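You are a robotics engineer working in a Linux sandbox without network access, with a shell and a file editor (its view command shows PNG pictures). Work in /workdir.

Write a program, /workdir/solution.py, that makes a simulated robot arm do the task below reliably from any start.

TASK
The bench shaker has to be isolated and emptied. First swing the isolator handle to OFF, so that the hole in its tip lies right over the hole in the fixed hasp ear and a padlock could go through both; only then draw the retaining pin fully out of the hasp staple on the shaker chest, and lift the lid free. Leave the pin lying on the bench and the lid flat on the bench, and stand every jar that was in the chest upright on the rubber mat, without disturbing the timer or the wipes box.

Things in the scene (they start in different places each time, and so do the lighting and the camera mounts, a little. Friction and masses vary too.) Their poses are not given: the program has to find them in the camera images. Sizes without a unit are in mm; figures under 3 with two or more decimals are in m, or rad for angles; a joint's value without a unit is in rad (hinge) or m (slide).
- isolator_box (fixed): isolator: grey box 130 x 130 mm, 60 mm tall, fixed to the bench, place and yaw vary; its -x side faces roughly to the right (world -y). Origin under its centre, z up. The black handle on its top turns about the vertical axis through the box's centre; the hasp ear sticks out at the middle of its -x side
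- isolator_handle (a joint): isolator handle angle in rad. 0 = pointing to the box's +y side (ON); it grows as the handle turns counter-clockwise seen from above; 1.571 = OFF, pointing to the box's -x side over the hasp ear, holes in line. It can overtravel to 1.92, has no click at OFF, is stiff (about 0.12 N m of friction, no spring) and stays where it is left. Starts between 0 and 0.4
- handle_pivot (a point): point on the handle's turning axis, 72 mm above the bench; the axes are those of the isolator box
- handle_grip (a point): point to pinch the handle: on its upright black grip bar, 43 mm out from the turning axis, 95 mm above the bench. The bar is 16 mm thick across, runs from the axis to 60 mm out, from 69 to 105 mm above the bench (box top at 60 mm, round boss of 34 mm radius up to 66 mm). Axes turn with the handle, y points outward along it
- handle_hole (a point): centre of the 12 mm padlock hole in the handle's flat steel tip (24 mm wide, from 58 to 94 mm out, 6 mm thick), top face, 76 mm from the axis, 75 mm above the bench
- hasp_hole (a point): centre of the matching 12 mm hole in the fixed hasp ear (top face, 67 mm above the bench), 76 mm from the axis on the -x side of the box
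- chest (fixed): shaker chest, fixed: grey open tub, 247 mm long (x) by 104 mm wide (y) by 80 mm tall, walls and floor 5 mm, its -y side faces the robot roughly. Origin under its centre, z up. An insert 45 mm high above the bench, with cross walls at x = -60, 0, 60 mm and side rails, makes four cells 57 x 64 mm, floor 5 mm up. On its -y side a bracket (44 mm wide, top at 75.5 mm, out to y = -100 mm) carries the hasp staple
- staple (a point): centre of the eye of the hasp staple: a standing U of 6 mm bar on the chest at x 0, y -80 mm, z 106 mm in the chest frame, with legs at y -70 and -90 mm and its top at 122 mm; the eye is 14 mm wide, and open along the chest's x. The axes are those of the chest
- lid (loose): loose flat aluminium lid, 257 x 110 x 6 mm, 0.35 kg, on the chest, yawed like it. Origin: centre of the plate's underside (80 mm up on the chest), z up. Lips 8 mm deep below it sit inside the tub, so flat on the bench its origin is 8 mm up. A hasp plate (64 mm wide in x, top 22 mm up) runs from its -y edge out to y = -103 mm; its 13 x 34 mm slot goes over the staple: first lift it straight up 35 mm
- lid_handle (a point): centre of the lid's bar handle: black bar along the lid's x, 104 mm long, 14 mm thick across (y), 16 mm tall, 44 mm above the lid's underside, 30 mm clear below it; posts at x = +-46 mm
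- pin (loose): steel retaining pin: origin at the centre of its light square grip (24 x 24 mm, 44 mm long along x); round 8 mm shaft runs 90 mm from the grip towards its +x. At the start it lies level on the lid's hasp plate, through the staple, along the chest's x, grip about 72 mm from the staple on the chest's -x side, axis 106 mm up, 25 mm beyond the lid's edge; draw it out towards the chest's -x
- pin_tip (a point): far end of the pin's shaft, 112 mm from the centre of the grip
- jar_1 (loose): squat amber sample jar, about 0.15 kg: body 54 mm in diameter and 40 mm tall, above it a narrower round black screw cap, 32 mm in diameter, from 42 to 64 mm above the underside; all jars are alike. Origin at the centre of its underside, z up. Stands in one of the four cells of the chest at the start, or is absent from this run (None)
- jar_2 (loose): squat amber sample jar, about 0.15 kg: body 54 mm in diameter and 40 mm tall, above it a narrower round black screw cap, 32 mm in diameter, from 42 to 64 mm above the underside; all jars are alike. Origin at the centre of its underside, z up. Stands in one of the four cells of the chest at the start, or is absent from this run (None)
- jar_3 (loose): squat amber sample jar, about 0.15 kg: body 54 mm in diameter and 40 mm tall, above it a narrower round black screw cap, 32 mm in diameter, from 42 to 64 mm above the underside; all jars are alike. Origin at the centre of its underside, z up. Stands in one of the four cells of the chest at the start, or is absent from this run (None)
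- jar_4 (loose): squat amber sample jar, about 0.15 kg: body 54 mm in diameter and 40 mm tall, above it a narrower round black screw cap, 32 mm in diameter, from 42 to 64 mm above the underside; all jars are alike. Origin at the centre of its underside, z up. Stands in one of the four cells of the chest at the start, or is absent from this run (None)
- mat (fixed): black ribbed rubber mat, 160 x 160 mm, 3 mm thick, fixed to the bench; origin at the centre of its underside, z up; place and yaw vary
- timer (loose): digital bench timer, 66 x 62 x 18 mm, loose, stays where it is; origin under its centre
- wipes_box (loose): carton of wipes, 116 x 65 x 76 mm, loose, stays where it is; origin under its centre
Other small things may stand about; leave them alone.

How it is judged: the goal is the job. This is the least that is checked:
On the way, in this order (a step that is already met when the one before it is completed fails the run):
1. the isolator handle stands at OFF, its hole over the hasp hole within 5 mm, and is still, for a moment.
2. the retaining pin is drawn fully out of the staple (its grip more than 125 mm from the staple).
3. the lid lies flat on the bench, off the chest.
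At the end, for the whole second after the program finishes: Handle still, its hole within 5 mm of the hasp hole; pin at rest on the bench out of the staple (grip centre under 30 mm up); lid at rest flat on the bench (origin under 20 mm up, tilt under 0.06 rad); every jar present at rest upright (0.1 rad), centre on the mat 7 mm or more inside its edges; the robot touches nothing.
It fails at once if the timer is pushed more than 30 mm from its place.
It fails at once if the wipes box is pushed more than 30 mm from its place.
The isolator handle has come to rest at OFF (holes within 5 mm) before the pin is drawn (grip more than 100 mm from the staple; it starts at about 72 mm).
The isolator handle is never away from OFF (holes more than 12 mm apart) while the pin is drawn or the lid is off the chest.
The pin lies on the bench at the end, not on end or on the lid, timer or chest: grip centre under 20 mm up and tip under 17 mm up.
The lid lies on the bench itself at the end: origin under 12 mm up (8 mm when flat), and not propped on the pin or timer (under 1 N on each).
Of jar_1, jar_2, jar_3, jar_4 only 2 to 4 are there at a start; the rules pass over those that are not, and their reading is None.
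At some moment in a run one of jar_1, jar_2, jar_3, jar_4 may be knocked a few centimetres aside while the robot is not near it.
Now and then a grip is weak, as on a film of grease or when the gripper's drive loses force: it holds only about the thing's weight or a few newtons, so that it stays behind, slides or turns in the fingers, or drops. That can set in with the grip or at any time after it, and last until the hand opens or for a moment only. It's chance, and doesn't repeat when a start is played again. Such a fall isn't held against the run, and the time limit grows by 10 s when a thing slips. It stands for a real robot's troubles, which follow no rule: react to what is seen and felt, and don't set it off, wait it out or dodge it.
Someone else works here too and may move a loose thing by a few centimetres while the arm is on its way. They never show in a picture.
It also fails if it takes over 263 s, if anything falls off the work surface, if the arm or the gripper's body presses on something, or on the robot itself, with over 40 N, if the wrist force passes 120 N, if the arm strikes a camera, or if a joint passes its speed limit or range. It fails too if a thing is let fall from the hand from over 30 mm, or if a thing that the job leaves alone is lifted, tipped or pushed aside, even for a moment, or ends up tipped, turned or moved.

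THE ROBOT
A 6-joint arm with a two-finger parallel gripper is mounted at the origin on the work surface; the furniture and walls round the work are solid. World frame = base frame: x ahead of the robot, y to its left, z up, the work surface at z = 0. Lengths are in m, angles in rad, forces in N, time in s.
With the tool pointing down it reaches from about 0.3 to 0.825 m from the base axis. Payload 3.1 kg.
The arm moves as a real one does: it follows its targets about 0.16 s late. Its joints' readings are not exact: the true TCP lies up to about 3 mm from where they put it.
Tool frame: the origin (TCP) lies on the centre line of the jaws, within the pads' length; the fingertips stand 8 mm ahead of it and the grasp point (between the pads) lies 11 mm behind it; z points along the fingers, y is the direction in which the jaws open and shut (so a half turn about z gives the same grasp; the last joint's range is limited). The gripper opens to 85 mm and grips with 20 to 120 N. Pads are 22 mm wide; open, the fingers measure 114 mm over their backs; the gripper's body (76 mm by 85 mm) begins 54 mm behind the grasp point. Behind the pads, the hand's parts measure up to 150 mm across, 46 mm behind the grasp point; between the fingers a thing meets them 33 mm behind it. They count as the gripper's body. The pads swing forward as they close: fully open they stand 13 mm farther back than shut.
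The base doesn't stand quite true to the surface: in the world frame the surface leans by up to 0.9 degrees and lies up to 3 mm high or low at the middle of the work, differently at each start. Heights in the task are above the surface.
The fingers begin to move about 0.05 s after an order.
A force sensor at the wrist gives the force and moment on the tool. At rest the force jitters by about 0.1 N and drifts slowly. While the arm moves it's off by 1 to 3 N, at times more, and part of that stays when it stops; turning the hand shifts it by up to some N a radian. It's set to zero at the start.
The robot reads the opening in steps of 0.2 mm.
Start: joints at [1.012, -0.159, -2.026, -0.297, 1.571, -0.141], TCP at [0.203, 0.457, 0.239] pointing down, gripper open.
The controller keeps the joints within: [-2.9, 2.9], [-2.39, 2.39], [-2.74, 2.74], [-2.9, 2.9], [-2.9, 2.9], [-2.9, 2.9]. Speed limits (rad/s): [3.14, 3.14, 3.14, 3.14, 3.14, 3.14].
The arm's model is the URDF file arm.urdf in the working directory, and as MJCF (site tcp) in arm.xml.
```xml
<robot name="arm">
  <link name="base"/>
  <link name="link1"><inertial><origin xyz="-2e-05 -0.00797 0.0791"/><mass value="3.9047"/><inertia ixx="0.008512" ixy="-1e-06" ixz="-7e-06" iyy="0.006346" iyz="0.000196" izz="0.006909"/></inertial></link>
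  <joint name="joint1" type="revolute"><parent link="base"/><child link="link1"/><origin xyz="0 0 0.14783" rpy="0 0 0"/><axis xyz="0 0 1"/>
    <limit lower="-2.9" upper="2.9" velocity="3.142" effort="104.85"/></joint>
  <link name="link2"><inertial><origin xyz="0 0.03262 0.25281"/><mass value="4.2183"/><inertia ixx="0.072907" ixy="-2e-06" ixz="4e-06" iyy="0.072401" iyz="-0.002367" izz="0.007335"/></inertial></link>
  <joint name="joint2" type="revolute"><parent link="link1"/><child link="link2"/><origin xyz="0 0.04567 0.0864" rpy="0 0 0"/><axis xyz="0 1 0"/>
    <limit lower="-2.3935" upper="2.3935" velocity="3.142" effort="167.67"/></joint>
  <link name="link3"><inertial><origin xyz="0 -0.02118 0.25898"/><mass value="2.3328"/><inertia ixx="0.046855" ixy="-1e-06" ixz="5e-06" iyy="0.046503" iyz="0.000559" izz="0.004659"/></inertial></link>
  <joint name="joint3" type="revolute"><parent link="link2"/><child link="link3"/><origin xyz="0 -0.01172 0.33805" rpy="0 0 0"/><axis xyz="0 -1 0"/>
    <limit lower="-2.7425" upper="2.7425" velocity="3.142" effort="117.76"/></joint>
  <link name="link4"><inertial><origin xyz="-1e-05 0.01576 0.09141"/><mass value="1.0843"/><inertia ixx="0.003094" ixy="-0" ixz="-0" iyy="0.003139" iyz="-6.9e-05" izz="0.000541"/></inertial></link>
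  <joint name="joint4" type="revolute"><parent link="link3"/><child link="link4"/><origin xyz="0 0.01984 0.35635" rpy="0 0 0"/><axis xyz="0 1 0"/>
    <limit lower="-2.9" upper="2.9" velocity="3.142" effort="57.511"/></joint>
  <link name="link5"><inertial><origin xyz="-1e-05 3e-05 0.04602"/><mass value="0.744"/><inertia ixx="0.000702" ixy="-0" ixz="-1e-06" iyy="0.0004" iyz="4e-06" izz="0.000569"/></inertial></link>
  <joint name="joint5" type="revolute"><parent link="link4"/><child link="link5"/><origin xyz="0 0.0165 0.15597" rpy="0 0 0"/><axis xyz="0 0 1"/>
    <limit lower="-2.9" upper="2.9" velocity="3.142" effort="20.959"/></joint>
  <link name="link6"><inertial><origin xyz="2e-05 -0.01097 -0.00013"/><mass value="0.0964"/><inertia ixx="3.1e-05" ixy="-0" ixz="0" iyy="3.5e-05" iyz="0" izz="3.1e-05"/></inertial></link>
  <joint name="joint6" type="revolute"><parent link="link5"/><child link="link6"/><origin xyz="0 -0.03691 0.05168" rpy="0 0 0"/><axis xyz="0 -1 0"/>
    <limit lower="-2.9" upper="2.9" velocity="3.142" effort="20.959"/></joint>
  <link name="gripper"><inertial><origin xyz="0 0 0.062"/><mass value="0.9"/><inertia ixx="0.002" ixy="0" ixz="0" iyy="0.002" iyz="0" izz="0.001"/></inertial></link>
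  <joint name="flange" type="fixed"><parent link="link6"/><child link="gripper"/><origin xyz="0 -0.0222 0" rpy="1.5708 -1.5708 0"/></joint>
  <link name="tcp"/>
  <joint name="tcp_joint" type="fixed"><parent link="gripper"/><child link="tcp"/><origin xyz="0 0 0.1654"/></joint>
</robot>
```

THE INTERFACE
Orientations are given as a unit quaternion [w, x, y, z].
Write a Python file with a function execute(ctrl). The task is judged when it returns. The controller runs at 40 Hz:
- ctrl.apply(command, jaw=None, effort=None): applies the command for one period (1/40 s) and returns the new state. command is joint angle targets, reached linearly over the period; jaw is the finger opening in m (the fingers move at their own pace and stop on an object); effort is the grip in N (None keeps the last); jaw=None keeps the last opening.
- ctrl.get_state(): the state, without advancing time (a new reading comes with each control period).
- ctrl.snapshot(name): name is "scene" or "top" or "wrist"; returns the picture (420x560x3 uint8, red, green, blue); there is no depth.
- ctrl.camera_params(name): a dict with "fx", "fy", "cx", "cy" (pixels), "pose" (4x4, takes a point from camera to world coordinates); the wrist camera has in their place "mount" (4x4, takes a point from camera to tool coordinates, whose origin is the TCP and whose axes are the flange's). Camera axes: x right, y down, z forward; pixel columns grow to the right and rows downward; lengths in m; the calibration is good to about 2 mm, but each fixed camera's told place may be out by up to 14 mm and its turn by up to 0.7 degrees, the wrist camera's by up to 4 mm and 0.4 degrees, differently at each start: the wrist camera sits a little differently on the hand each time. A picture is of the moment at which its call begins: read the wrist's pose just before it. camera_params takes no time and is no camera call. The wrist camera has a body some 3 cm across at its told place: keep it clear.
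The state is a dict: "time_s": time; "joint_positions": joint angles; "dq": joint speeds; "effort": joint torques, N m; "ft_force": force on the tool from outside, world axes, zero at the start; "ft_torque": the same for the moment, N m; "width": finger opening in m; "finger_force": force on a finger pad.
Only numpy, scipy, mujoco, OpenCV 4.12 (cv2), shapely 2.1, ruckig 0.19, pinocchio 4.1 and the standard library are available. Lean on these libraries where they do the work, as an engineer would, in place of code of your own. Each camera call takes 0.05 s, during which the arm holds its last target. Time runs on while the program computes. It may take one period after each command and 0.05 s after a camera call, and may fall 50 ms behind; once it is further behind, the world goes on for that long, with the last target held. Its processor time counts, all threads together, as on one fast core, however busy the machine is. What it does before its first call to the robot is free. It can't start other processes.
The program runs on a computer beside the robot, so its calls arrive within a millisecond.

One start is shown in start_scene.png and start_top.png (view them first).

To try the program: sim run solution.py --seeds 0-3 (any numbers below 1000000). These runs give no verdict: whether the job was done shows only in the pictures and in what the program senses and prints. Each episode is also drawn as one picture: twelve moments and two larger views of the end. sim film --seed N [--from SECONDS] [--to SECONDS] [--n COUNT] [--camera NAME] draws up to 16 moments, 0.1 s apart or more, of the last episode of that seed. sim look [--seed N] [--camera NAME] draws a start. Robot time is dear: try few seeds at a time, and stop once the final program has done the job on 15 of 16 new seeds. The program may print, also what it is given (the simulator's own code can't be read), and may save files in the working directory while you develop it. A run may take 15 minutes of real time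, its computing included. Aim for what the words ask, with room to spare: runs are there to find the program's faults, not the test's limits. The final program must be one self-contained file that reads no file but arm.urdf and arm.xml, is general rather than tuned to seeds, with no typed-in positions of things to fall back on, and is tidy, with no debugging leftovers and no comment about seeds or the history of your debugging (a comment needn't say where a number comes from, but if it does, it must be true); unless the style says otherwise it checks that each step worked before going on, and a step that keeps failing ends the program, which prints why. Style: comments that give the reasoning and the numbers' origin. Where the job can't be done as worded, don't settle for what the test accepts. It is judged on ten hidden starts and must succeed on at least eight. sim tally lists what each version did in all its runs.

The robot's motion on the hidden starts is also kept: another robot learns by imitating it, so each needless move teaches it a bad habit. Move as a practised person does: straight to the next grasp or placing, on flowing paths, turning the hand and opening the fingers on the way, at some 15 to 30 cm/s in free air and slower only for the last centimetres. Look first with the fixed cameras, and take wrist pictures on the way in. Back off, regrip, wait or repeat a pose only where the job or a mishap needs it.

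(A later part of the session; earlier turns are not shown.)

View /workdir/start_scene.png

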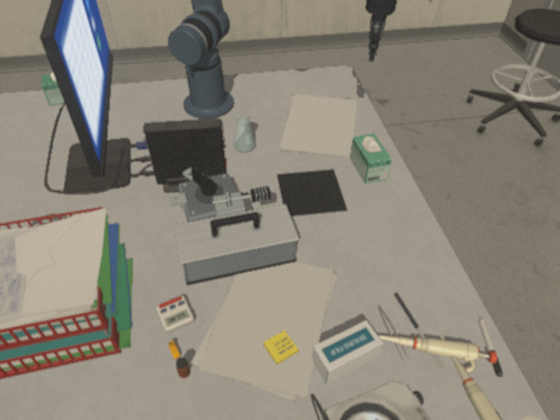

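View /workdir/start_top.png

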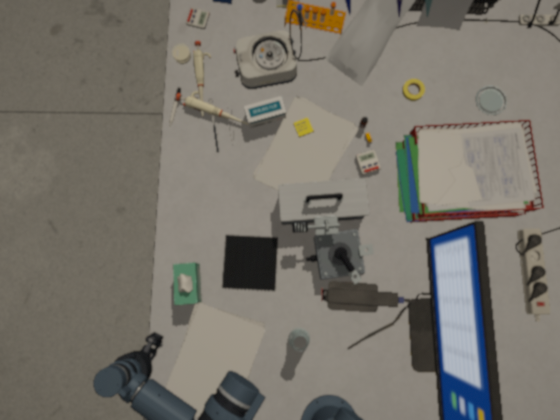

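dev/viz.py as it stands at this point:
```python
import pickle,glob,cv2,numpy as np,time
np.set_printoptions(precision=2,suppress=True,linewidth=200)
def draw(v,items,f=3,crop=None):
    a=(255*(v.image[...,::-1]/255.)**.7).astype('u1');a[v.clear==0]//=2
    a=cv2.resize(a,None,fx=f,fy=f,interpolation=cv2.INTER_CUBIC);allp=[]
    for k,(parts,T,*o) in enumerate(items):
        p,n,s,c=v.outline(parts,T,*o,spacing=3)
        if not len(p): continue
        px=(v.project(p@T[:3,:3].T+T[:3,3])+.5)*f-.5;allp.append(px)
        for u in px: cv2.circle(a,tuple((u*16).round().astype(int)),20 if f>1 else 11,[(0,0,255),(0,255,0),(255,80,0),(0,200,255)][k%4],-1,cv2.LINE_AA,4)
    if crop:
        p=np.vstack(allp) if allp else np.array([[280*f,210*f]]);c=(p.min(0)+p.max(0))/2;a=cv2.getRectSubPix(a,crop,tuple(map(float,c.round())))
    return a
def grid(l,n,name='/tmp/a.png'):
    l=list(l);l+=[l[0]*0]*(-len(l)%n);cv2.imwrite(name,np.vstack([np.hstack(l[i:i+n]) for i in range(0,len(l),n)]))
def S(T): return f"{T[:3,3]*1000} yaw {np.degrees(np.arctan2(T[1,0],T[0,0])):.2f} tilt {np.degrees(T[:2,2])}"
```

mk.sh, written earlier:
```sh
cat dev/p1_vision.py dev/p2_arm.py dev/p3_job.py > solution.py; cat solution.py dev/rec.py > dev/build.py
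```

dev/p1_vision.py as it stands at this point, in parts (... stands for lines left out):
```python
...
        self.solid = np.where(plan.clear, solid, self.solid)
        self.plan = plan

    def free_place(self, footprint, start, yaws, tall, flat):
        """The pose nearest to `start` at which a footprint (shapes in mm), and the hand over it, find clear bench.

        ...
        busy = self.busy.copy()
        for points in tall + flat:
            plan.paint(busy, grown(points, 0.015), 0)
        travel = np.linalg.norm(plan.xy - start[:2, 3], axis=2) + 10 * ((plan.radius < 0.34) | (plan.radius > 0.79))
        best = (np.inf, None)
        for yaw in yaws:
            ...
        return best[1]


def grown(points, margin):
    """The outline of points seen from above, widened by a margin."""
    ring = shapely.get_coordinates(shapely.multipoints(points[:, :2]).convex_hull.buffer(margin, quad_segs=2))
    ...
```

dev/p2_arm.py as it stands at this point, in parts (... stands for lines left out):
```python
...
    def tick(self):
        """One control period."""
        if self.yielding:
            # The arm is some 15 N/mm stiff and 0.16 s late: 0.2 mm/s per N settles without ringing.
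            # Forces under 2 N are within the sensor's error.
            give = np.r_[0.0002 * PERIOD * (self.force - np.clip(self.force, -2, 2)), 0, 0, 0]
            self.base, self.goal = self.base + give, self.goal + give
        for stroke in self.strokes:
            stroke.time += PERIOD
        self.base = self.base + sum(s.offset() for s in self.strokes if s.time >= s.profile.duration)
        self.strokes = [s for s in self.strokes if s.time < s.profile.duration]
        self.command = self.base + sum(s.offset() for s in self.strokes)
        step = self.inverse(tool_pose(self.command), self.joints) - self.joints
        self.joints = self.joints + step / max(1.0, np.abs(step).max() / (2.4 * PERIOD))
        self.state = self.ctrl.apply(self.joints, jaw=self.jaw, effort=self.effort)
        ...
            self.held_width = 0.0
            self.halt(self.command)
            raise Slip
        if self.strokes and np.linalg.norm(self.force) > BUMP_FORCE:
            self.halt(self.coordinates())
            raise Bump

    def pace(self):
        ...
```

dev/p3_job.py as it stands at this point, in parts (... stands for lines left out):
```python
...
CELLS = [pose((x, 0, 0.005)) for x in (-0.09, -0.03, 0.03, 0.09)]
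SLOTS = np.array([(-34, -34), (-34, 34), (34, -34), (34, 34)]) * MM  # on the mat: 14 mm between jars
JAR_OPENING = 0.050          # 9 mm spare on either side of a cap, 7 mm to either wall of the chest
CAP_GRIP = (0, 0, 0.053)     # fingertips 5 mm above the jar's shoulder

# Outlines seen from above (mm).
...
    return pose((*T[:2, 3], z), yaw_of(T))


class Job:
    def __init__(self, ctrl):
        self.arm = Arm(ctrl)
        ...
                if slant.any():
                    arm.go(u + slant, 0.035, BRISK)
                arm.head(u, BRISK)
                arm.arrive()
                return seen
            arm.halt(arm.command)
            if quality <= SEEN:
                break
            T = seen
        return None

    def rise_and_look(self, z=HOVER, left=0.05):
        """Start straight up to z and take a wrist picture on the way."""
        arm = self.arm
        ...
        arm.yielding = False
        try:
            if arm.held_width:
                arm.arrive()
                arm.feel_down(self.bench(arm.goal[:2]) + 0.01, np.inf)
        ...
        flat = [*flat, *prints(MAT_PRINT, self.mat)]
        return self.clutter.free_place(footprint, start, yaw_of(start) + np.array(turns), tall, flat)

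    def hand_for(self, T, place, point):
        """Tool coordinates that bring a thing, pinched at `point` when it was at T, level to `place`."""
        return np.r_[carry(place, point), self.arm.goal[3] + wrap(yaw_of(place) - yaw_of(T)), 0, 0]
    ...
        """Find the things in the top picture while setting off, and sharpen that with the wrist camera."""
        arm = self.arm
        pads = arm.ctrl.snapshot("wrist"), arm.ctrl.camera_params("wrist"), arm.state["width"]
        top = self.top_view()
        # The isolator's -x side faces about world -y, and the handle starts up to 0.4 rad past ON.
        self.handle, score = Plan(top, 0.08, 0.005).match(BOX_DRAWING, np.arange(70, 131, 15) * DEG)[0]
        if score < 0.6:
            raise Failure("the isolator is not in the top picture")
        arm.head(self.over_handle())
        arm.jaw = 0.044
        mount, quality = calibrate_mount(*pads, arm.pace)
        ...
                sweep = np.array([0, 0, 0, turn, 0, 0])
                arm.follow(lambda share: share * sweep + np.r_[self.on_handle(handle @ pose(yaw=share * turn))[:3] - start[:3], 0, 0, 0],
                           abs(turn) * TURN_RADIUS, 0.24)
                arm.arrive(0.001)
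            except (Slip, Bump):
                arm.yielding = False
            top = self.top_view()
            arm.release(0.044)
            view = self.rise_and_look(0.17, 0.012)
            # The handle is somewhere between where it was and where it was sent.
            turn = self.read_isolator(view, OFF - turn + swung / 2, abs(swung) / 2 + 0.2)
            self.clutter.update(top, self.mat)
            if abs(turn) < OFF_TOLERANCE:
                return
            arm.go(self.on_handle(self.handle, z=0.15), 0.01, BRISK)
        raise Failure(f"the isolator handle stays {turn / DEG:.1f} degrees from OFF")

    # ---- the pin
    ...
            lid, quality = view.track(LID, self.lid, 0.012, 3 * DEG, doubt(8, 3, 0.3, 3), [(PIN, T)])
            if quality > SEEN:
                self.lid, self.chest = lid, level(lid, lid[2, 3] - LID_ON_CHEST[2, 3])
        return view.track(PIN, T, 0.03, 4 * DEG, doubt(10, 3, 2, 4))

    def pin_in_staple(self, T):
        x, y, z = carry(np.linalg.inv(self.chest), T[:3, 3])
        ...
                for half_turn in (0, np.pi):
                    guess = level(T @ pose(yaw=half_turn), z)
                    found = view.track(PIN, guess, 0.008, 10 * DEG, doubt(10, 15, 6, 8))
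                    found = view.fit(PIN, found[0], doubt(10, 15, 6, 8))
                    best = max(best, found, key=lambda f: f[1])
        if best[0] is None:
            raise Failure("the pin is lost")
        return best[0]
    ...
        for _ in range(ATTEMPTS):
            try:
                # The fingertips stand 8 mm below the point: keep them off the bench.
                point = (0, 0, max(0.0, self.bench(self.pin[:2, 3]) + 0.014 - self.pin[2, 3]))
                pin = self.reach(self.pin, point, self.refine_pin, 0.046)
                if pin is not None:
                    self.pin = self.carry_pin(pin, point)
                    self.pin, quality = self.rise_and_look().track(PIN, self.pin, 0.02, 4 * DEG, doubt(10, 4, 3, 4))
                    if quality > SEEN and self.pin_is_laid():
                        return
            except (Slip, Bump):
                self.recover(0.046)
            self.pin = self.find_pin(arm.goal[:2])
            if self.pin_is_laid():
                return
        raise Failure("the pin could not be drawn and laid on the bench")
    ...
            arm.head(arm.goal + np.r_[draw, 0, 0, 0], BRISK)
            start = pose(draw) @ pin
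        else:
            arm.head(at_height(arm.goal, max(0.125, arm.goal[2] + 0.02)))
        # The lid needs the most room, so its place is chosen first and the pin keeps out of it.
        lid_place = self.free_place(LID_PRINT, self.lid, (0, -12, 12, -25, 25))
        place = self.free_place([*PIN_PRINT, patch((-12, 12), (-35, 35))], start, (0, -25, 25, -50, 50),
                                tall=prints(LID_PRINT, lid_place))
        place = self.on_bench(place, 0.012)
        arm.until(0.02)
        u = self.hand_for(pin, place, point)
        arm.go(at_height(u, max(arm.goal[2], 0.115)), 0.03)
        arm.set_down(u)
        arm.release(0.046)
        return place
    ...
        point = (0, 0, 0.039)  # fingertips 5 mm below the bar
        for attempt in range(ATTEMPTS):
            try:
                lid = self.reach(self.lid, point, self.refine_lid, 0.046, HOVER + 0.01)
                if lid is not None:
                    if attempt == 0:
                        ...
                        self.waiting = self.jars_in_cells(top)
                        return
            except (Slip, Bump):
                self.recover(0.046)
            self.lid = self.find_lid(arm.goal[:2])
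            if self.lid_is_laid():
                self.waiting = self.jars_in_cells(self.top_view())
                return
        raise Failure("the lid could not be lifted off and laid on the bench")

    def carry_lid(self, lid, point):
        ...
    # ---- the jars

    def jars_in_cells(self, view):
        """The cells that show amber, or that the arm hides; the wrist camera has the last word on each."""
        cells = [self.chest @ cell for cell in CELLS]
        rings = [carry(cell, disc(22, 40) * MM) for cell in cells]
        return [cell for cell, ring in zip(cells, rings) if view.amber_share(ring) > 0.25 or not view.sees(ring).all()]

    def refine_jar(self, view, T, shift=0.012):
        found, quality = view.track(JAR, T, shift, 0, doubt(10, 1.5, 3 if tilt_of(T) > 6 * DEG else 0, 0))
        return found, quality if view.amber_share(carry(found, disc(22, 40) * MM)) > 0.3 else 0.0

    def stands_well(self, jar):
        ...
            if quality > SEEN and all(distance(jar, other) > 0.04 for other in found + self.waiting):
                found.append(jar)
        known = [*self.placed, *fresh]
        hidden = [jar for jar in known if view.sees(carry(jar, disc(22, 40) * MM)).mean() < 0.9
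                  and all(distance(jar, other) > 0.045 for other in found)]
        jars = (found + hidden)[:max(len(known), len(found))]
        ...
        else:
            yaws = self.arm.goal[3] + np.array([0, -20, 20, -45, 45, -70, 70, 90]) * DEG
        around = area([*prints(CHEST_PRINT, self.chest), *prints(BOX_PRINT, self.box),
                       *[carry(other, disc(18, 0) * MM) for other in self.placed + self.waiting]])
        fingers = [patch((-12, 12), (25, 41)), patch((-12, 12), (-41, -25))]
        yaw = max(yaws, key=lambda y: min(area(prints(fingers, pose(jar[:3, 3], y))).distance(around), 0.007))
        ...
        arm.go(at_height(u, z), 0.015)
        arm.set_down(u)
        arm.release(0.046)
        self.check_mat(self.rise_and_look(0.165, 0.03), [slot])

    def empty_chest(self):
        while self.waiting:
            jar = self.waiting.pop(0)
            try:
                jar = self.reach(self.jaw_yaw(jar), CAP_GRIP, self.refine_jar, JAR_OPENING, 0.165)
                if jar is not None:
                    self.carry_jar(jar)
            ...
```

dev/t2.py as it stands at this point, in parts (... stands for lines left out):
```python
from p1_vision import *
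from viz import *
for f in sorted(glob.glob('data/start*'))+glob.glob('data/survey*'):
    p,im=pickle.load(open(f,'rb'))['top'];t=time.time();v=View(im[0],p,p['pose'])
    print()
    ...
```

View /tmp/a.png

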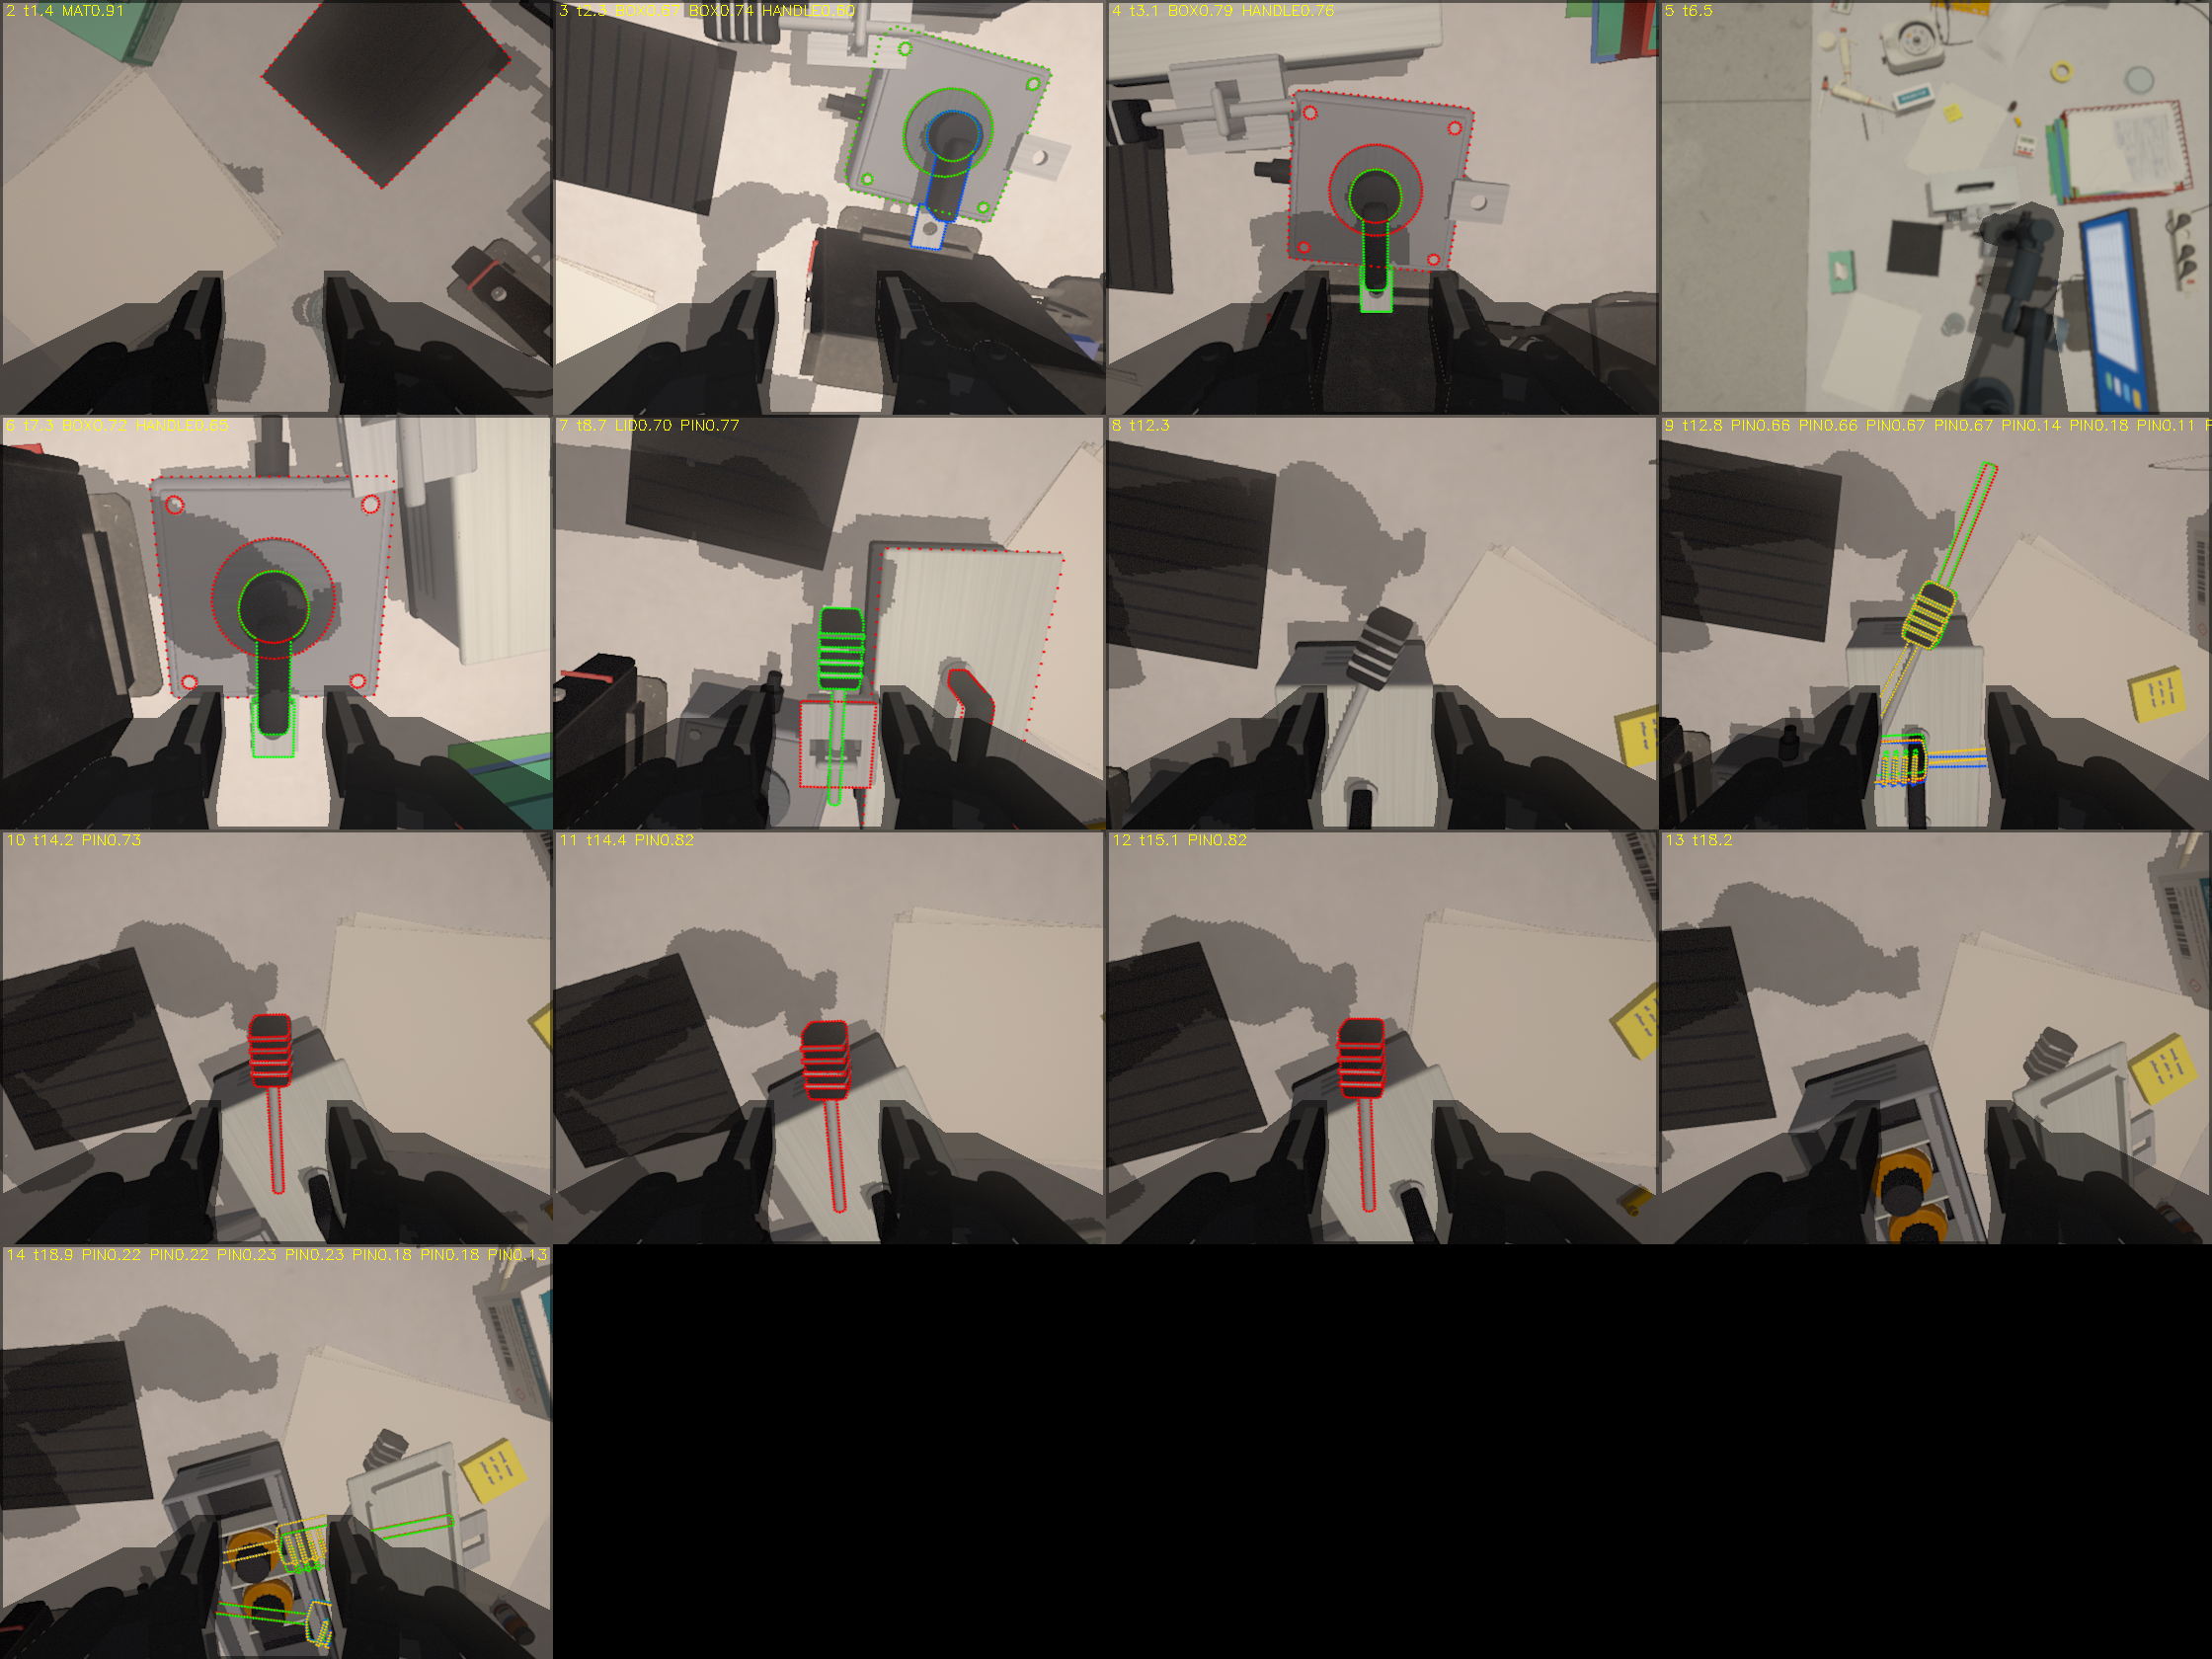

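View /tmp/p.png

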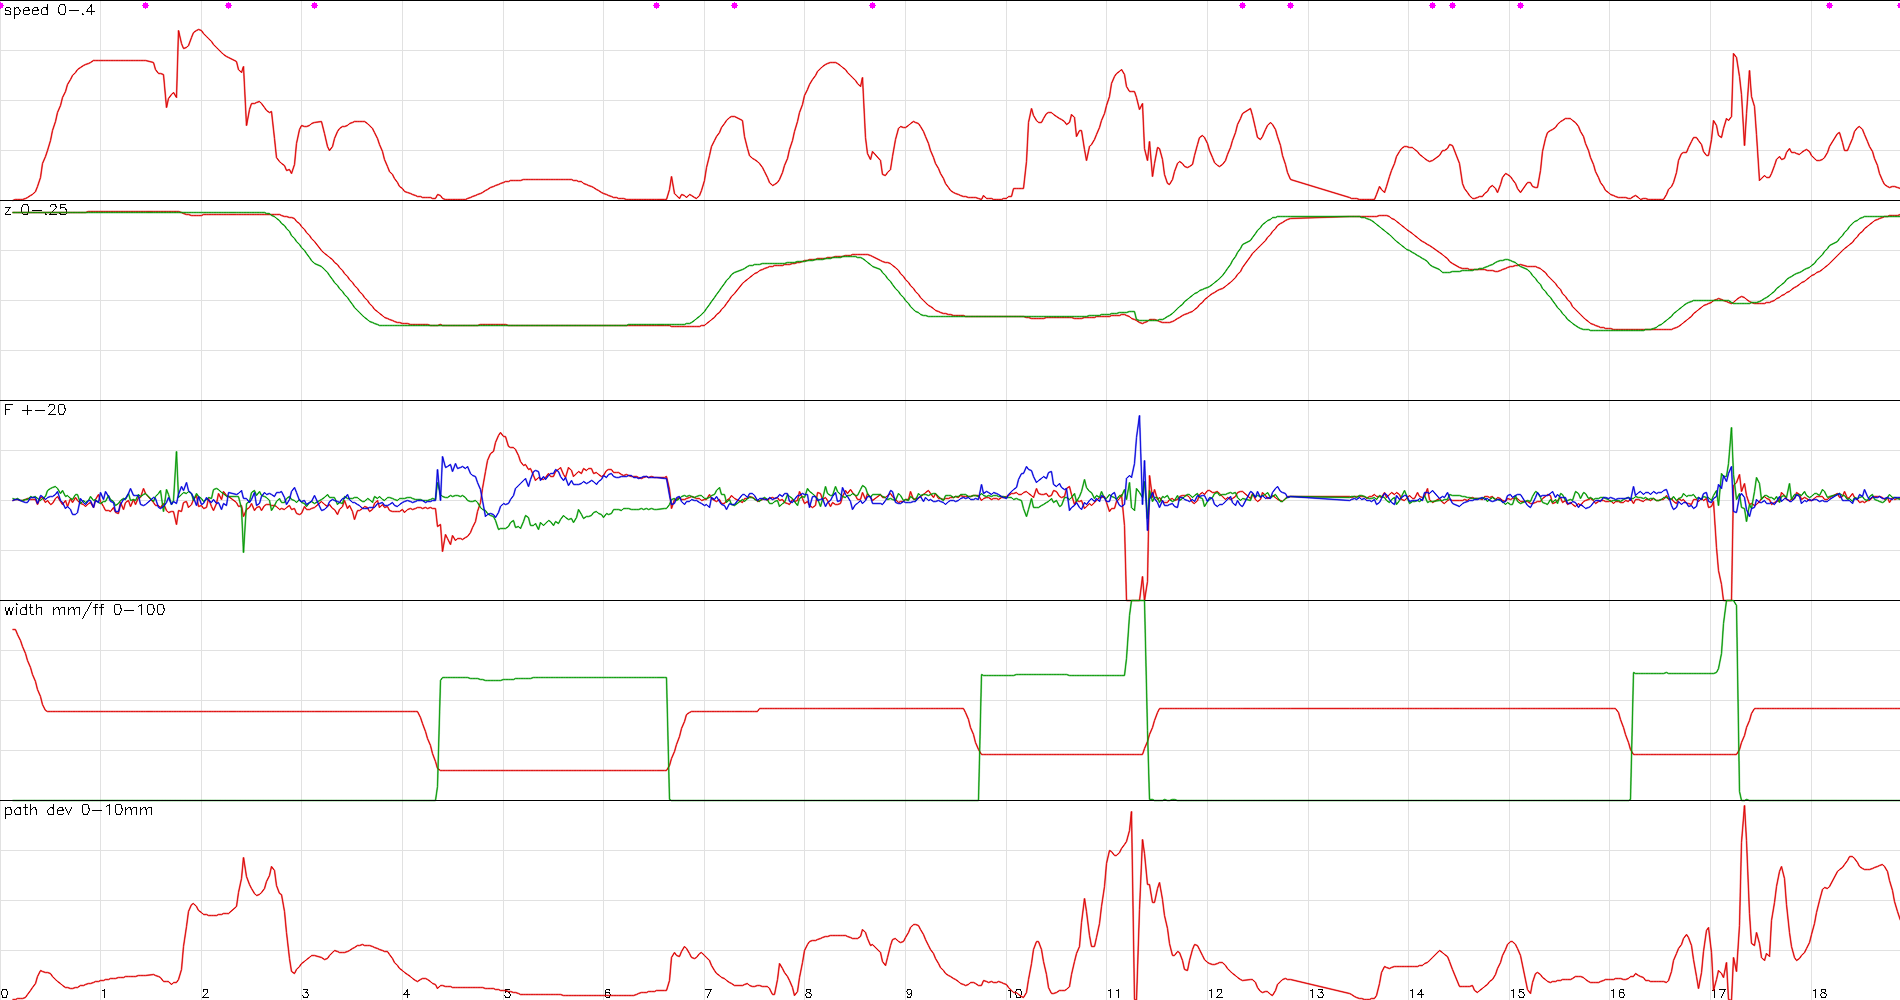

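```bash
cd /workdir; cat > dev/ed.py <<'E'
def sub(f,*pairs):
    s=open(f).read()
    for a,b in pairs:
        if isinstance(a,tuple):
            i=s.index(a[0]);j=s.index(a[1],i);s=s[:i]+b+s[j:]
        else:
            assert s.count(a)==1,(s.count(a),a);s=s.replace(a,b)
    open(f,'w').write(s)
E
cat > dev/e1.py <<'E'
from ed import sub
sub('dev/p1_vision.py',(("    def free_place(","def grown("),'''    def free_place(self, footprint, start, yaws, tall, flat):
        """The pose nearest to `start` at which a footprint (shapes in mm), and the hand over it, find clear bench.

        tall and flat list the world vertices of known things; the hand may stand over flat ones.
        Costs are in metres of travel.
        """
        plan = self.plan
        high, busy = self.solid.astype(np.float32), self.busy.copy()
        for points in tall + flat:
            for known in (high, busy):
                plan.paint(known, grown(points, 0.018), 0)
        for points in tall:
            plan.paint(high, points, 1)
        taken = high.copy()
        for points in flat:
            plan.paint(taken, points, 1)
        way = plan.xy - start[:2, 3]
        travel = np.linalg.norm(way, axis=2) + 10 * ((plan.radius < 0.34) | (plan.radius > 0.79))
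        # The bench's edge hardly shows from above, but between the robot and the known things there is bench.
        sure = np.zeros(high.shape, np.uint8)
        plan.paint(sure, np.vstack([*tall, *flat, np.zeros((1, 3))]), 1)
        travel += 1.5 * plan.cell * cv2.distanceTransform(1 - sure, cv2.DIST_L2, 3)
        best = (np.inf, None)
        for yaw in yaws:
            near, wide = (plan.stencil([(grown(v, margin), 1.0) for v in footprint], yaw) for margin in (12, 30))
            hand = plan.stencil([(patch((-55, 55), (-90, 90)), 1.0)], yaw)
            # A touch is ruled out; a near miss or a strange mark is worth a detour.
            cost = travel + 0.08 * abs(wrap(yaw - yaw_of(start)))
            cost += 10 * (plan.filtered(taken, near) + plan.filtered(high, hand) > 0.5)
            cost += 0.002 * plan.filtered(taken + busy, wide) + 0.002 * plan.filtered(busy, near)
            at = np.unravel_index(cost.argmin(), cost.shape)
            if cost[at] < best[0]:
                best = (cost[at], pose((*plan.xy[at], 0), yaw))
        if best[0] > 10:
            raise Failure("no free place on the bench")
        return best[1]


'''),
("        way = plan.xy - start[:2, 3]\n        travel = np.linalg.norm(way, axis=2)","        travel = np.linalg.norm(plan.xy - start[:2, 3], axis=2)"),
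("def free_place(self, footprint, start, yaws, tall, flat):","def free_place(self, footprint, start, yaws, tall, flat, detour=None):"),
("        Costs are in metres of travel.","        Costs are in metres of travel; detour(xy) gives the extra way to places that can't be reached straight."),
("        # The bench's edge hardly","        if detour:\n            travel += detour(plan.xy)\n        # The bench's edge hardly"))
sub('dev/p2_arm.py',
("        self.command = self.base + sum(s.offset() for s in self.strokes)\n","        before, self.command = self.command, self.base + sum(s.offset() for s in self.strokes)\n"),
("        if self.strokes and np.linalg.norm(self.force) > BUMP_FORCE:\n            self.halt(self.coordinates())\n            raise Bump",
"        if self.strokes and np.linalg.norm(self.force) > BUMP_FORCE and self.force @ (self.command - before)[:3] < 0:\n            self.halt(self.coordinates() + np.r_[0.004 * self.force / np.linalg.norm(self.force), 0, 0, 0])\n            raise Bump"),
("0.2 mm/s per N","0.25 mm/s per N"),("0.0002 * PERIOD","0.00025 * PERIOD"))
sub('dev/p3_job.py',
(("    def rise_and_look","    def hand_for"),'''    def rise(self, z, left):
        """Start straight up to z; a leaning hand first backs out along its own axis."""
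        arm = self.arm
        if np.any(np.abs(arm.goal[4:]) > 3 * DEG):
            arm.go(arm.goal - np.r_[0.04 * tool_pose(arm.goal)[:3, 2], 0, 0, 0], 0.01, BRISK)
        arm.go(np.r_[arm.goal[:2], max(z, arm.goal[2]), arm.goal[3], 0, 0], left)

    def leave(self, z, left, onward=None):
        """Rise from a thing, take a wrist picture of it, and move on while the picture is worked on."""
        self.rise(z, left)
        view = self.arm.wrist_view()
        if onward is not None:
            self.arm.head(at_height(onward, z))
        return view

    def recover(self, opening):
        """After a slip or a bump: put down what is still held, and open the hand."""
        arm = self.arm
        arm.yielding = False
        for _ in range(ATTEMPTS):
            try:
                arm.arrive()
                if arm.held_width:
                    arm.feel_down(self.bench(arm.goal[:2]) + 0.005, np.inf)
                break
            except (Slip, Bump):
                pass
        arm.release(opening)

    def overlook(self, xy, z=0.23):
        """A wrist picture from rest, from high enough to take in the surroundings of a place."""
        arm = self.arm
        self.rise(z, z - 0.17)
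        # The open part of the picture lies on the camera's side of the fingers.
        xy = np.asarray(xy) - 0.03 * tool_pose(arm.goal)[:2, 0]
        arm.head(np.r_[xy * min(1.0, 0.72 / np.linalg.norm(xy)), z, arm.goal[3], 0, 0])
        arm.arrive(0.005)
        return arm.wrist_view()

    def free_place(self, footprint, start, turns, flat=(), tall=(), detour=None):
        """A free place on the bench for what is in the hand, turned by one of `turns` (degrees)."""
        azimuth = np.arctan2(self.arm.goal[1], self.arm.goal[0])
        turns = [t * DEG for t in turns if t == 0 or abs(self.arm.goal[3] + t * DEG - azimuth) < 130 * DEG]
        tall = [*tall, *prints(CHEST_PRINT, self.chest), *prints(BOX_PRINT, self.box)]
        flat = [*flat, *prints(MAT_PRINT, self.mat)]
        return self.clutter.free_place(footprint, start, yaw_of(start) + np.array(turns), tall, flat, detour)

'''),
("                arm.arrive(0.001)","                arm.arrive()"),
("            view = self.rise_and_look(0.17, 0.012)\n","            view = self.leave(HOVER, 0.02, self.hand_at(self.chest @ PIN_IN_CHEST, (0, 0, 0)))\n"),
("            arm.go(self.on_handle(self.handle, z=0.15), 0.01, BRISK)\n","            arm.halt(arm.command)\n            arm.go(self.on_handle(self.handle, z=HOVER), 0.01)\n"),
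("        return view.track(PIN, T, 0.03, 4 * DEG, doubt(10, 3, 2, 4))\n",'''        found, quality = view.track(PIN, T, 0.03, 4 * DEG, doubt(10, 3, 2, 4))
        return unrolled(found), quality
'''),
("class Job:",'''def unrolled(T):
    """T turned about its x until its y is level; closing pads do the same to the pin's square grip."""
    return nudged(level(T, T[2, 3]), (0, 0, 0, *level(T, 0)[:3, 1] * -np.arcsin(T[2, 0])))


class Job:'''),
('''                    found = view.fit(PIN, found[0], doubt(10, 15, 6, 8))
                    best = max(best, found, key=lambda f: f[1])
''','''                    found, quality = view.fit(PIN, found[0], doubt(10, 15, 6, 8))
                    # The grip looks the same from both ends, so the shaft gets a vote of its own.
                    _, shaft = view.fit(PIN[:1], found, doubt(0, 0, 0, 0), [(PIN[1:2], found)], (2,))
                    if quality > SEEN:
                        best = max(best, (unrolled(found), quality + shaft), key=lambda f: f[1])
'''),
("                    self.pin, quality = self.rise_and_look().track(PIN, self.pin, 0.02, 4 * DEG, doubt(10, 4, 3, 4))\n",
"                    view = self.leave(HOVER + 0.01, 0.06, self.hand_at(self.lid, (0, 0, 0)))\n                    where = self.pin[:2, 3]\n                    self.pin, quality = view.track(PIN, self.pin, 0.02, 4 * DEG, doubt(10, 4, 3, 4))\n"),
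('''                self.recover(0.046)
            self.pin = self.find_pin(arm.goal[:2])''','''                self.recover(0.046)
                where = arm.goal[:2]
            self.pin = self.find_pin(where)'''),
("                point = (0, 0, max(0.0, self.bench(self.pin[:2, 3]) + 0.014 - self.pin[2, 3]))\n","                where = self.pin[:2, 3]\n                point = (0, 0, max(0.0, self.bench(where) + 0.014 - self.pin[2, 3]))\n"),
("            arm.head(at_height(arm.goal, max(0.125, arm.goal[2] + 0.02)))\n","            arm.head(at_height(arm.goal, max(0.115, arm.goal[2] + 0.02)))\n"),
('''                                tall=prints(LID_PRINT, lid_place))
''','''                                flat=prints(LID_PRINT, lid_place) + [grown(carry(lid_place, LID_PRINT[0] * MM), 0.02)],
                                detour=lambda xy: 0.3 * ((xy - self.chest[:2, 3]) @ self.chest[:2, 1] > -0.07))
'''),
('''        arm.go(at_height(u, max(arm.goal[2], 0.115)), 0.03)
''','''        # If the pin would sweep over the lid's bar, the staple or the isolator's handle, it goes above them.
        swept = area([np.vstack(prints(PIN_PRINT, start) + prints(PIN_PRINT, place))])
        upright = area([*prints([patch((-52, 52), (-93, 7))], self.chest), *prints([patch((-60, 19), (-19, 19))], self.box)])
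        if swept.distance(upright) < 0.025:
            arm.go(at_height(arm.goal, 0.165), 0.01)
        arm.go(at_height(u, arm.goal[2]), 0.03)
'''),
('''                lid = self.reach(self.lid, point''','''                where = self.lid[:2, 3]
                lid = self.reach(self.lid, point'''),
('''                    top = self.top_view()
                    self.lid, quality = self.refine_lid(self.rise_and_look(), self.lid)
                    if quality > SEEN and self.lid_is_laid():
                        self.waiting = self.jars_in_cells(top)
                        return
''','''                    where, top = self.lid[:2, 3], self.top_view()
                    self.rise(JAR_HOVER, 0.09)
                    self.waiting = self.jars_in_cells(top)
                    self.lid, quality = self.refine_lid(self.leave(JAR_HOVER, 0.04, self.next_jar()), self.lid)
                    if quality > SEEN and self.lid_is_laid():
                        return
'''),
('''            self.lid = self.find_lid(arm.goal[:2])
            if self.lid_is_laid():
                self.waiting = self.jars_in_cells(self.top_view())
                return
''','''                where = arm.goal[:2]
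            self.lid = self.find_lid(where)
            if self.lid_is_laid():
                self.waiting = self.jars_in_cells(self.overlook(self.chest[:2, 3]))
                return
'''),
('''        """The cells that show amber, or that the arm hides; the wrist camera has the last word on each."""
        cells = [self.chest @ cell for cell in CELLS]
        rings = [carry(cell, disc(22, 40) * MM) for cell in cells]
        return [cell for cell, ring in zip(cells, rings) if view.amber_share(ring) > 0.25 or not view.sees(ring).all()]
''','''        cells = [self.chest @ cell for cell in CELLS]
        return [cell for cell in cells if view.amber_share(carry(cell, SHOULDER)) > 0.25]

    def next_jar(self):
        return self.hand_at(self.jaw_yaw(self.waiting[0]), CAP_GRIP) if self.waiting else None
'''),
("view.amber_share(carry(found, disc(22, 40) * MM))","view.amber_share(carry(found, SHOULDER))"),
("view.sees(carry(jar, disc(22, 40) * MM))","view.sees(carry(jar, SHOULDER))"),
("CAP_GRIP = (0,","JAR_HOVER = 0.165            # fingertips 35 mm above the staple\nSHOULDER = disc(22, 40) * MM  # a ring on the amber glass round the cap\nCAP_GRIP = (0,"),
("self.check_mat(self.rise_and_look(0.165, 0.03), [slot])","self.check_mat(self.leave(JAR_HOVER, 0.035, self.next_jar()), [slot])"),
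("JAR_OPENING, 0.165)","JAR_OPENING, JAR_HOVER)"),
("+ self.placed + self.waiting]])" if 0 else "for other in self.placed + self.waiting]])","for other in self.placed + self.waiting if other is not jar]])"),
)
E
python dev/e1.py; sh dev/mk.sh; cat > dev/t4.py <<'E'
from viz import *
from build import *
import types
o=[]
for f in sorted(glob.glob('data/start*')):
    d=pickle.load(open(f,'rb'));p,im=d['top']
    ctrl=types.SimpleNamespace(get_state=lambda:d['state'],camera_params=lambda n:d[n][0],snapshot=lambda n:d[n][1][0])
    j=Job(ctrl);top=j.top_view()
    H=Plan(top,.08,.005).match(BOX_DRAWING,np.arange(70,131,15)*DEG)[0][0];j.box=pose(H[:3,3],OFF)
    j.mat=top.fit(MAT,Plan(top,0,.005).match(MAT_DRAWING,np.arange(-45,45,10)*DEG)[0][0],doubt(10,0,0,10),reaches=(4,2))[0]
    lid=top.fit(LID,Plan(top,.125,.005).match(LID_DRAWING,np.arange(-114,-65,8)*DEG)[0][0]@LID_ON_CHEST,doubt(5,0,0,10),reaches=(2,2))[0];j.chest=level(lid,0)
    j.clutter.update(top,j.mat);j.arm.goal=np.array([.55,.2,.1,yaw_of(lid)+np.pi,0,0]);t=time.time()
    lp=j.free_place(LID_PRINT,lid,(0,-12,12,-25,25))
    pp=j.free_place([*PIN_PRINT,patch((-12,12),(-35,35))],j.chest@pose((-.165,-.08,0)),(0,-25,25,-50,50),flat=prints(LID_PRINT,lp)+[grown(carry(lp,LID_PRINT[0]*MM),.02)],detour=lambda xy:.3*((xy-j.chest[:2,3])@j.chest[:2,1]>-.07))
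    print(S(lp),S(pp),time.time()-t)
    a=cv2.resize(im[0][...,::-1],None,fx=2,fy=2)
    for P in prints(LID_PRINT,lp)+prints(PIN_PRINT,pp): cv2.polylines(a,[cv2.convexHull((top.project(P)*2).astype('i4'))],True,(0,0,255))
    o.append(a[220:720,260:800])
pl=j.clutter;o.append(cv2.resize(np.dstack([pl.solid*255,np.clip(pl.busy*255,0,255),0*pl.busy])[::-1,::-1].astype('u1'),(540,500),interpolation=0))
grid(o,4)
E
python dev/t4.py
```

View /tmp/a.png

```text
[672. 312.   0.] yaw -89.02 tilt [0. 0.] [312. 150.   0.] yaw -89.02 tilt [0. 0.] 0.1260228157043457
[714. 264.   0.] yaw -71.65 tilt [0. 0.] [294. 186.   0.] yaw -83.65 tilt [0. 0.] 0.12295365333557129
[690. 324.   0.] yaw -95.97 tilt [0. 0.] [330. 156.   0.] yaw -95.97 tilt [0. 0.] 0.13900232315063477
[636. 354.   0.] yaw -96.62 tilt [0. 0.] [330. 120.   0.] yaw -121.62 tilt [0. 0.] 0.12131118774414062
[636. 354.   0.] yaw -91.94 tilt [0. 0.] [318. 168.   0.] yaw -91.94 tilt [0. 0.] 0.11406135559082031
[642. 336.   0.] yaw -91.22 tilt [0. 0.] [312. 150.   0.] yaw -91.22 tilt [0. 0.] 0.14162635803222656
[636. 354.   0.] yaw -90.79 tilt [0. 0.] [318. 156.   0.] yaw -90.79 tilt [0. 0.] 0.12740325927734375
[654. 348.   0.] yaw -98.76 tilt [0. 0.] [318. 156.   0.] yaw -86.76 tilt [0. 0.] 0.1161041259765625
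[678. 342.   0.] yaw -111.66 tilt [0. 0.] [348. 138.   0.] yaw -111.66 tilt [0. 0.] 0.1251978874206543
```

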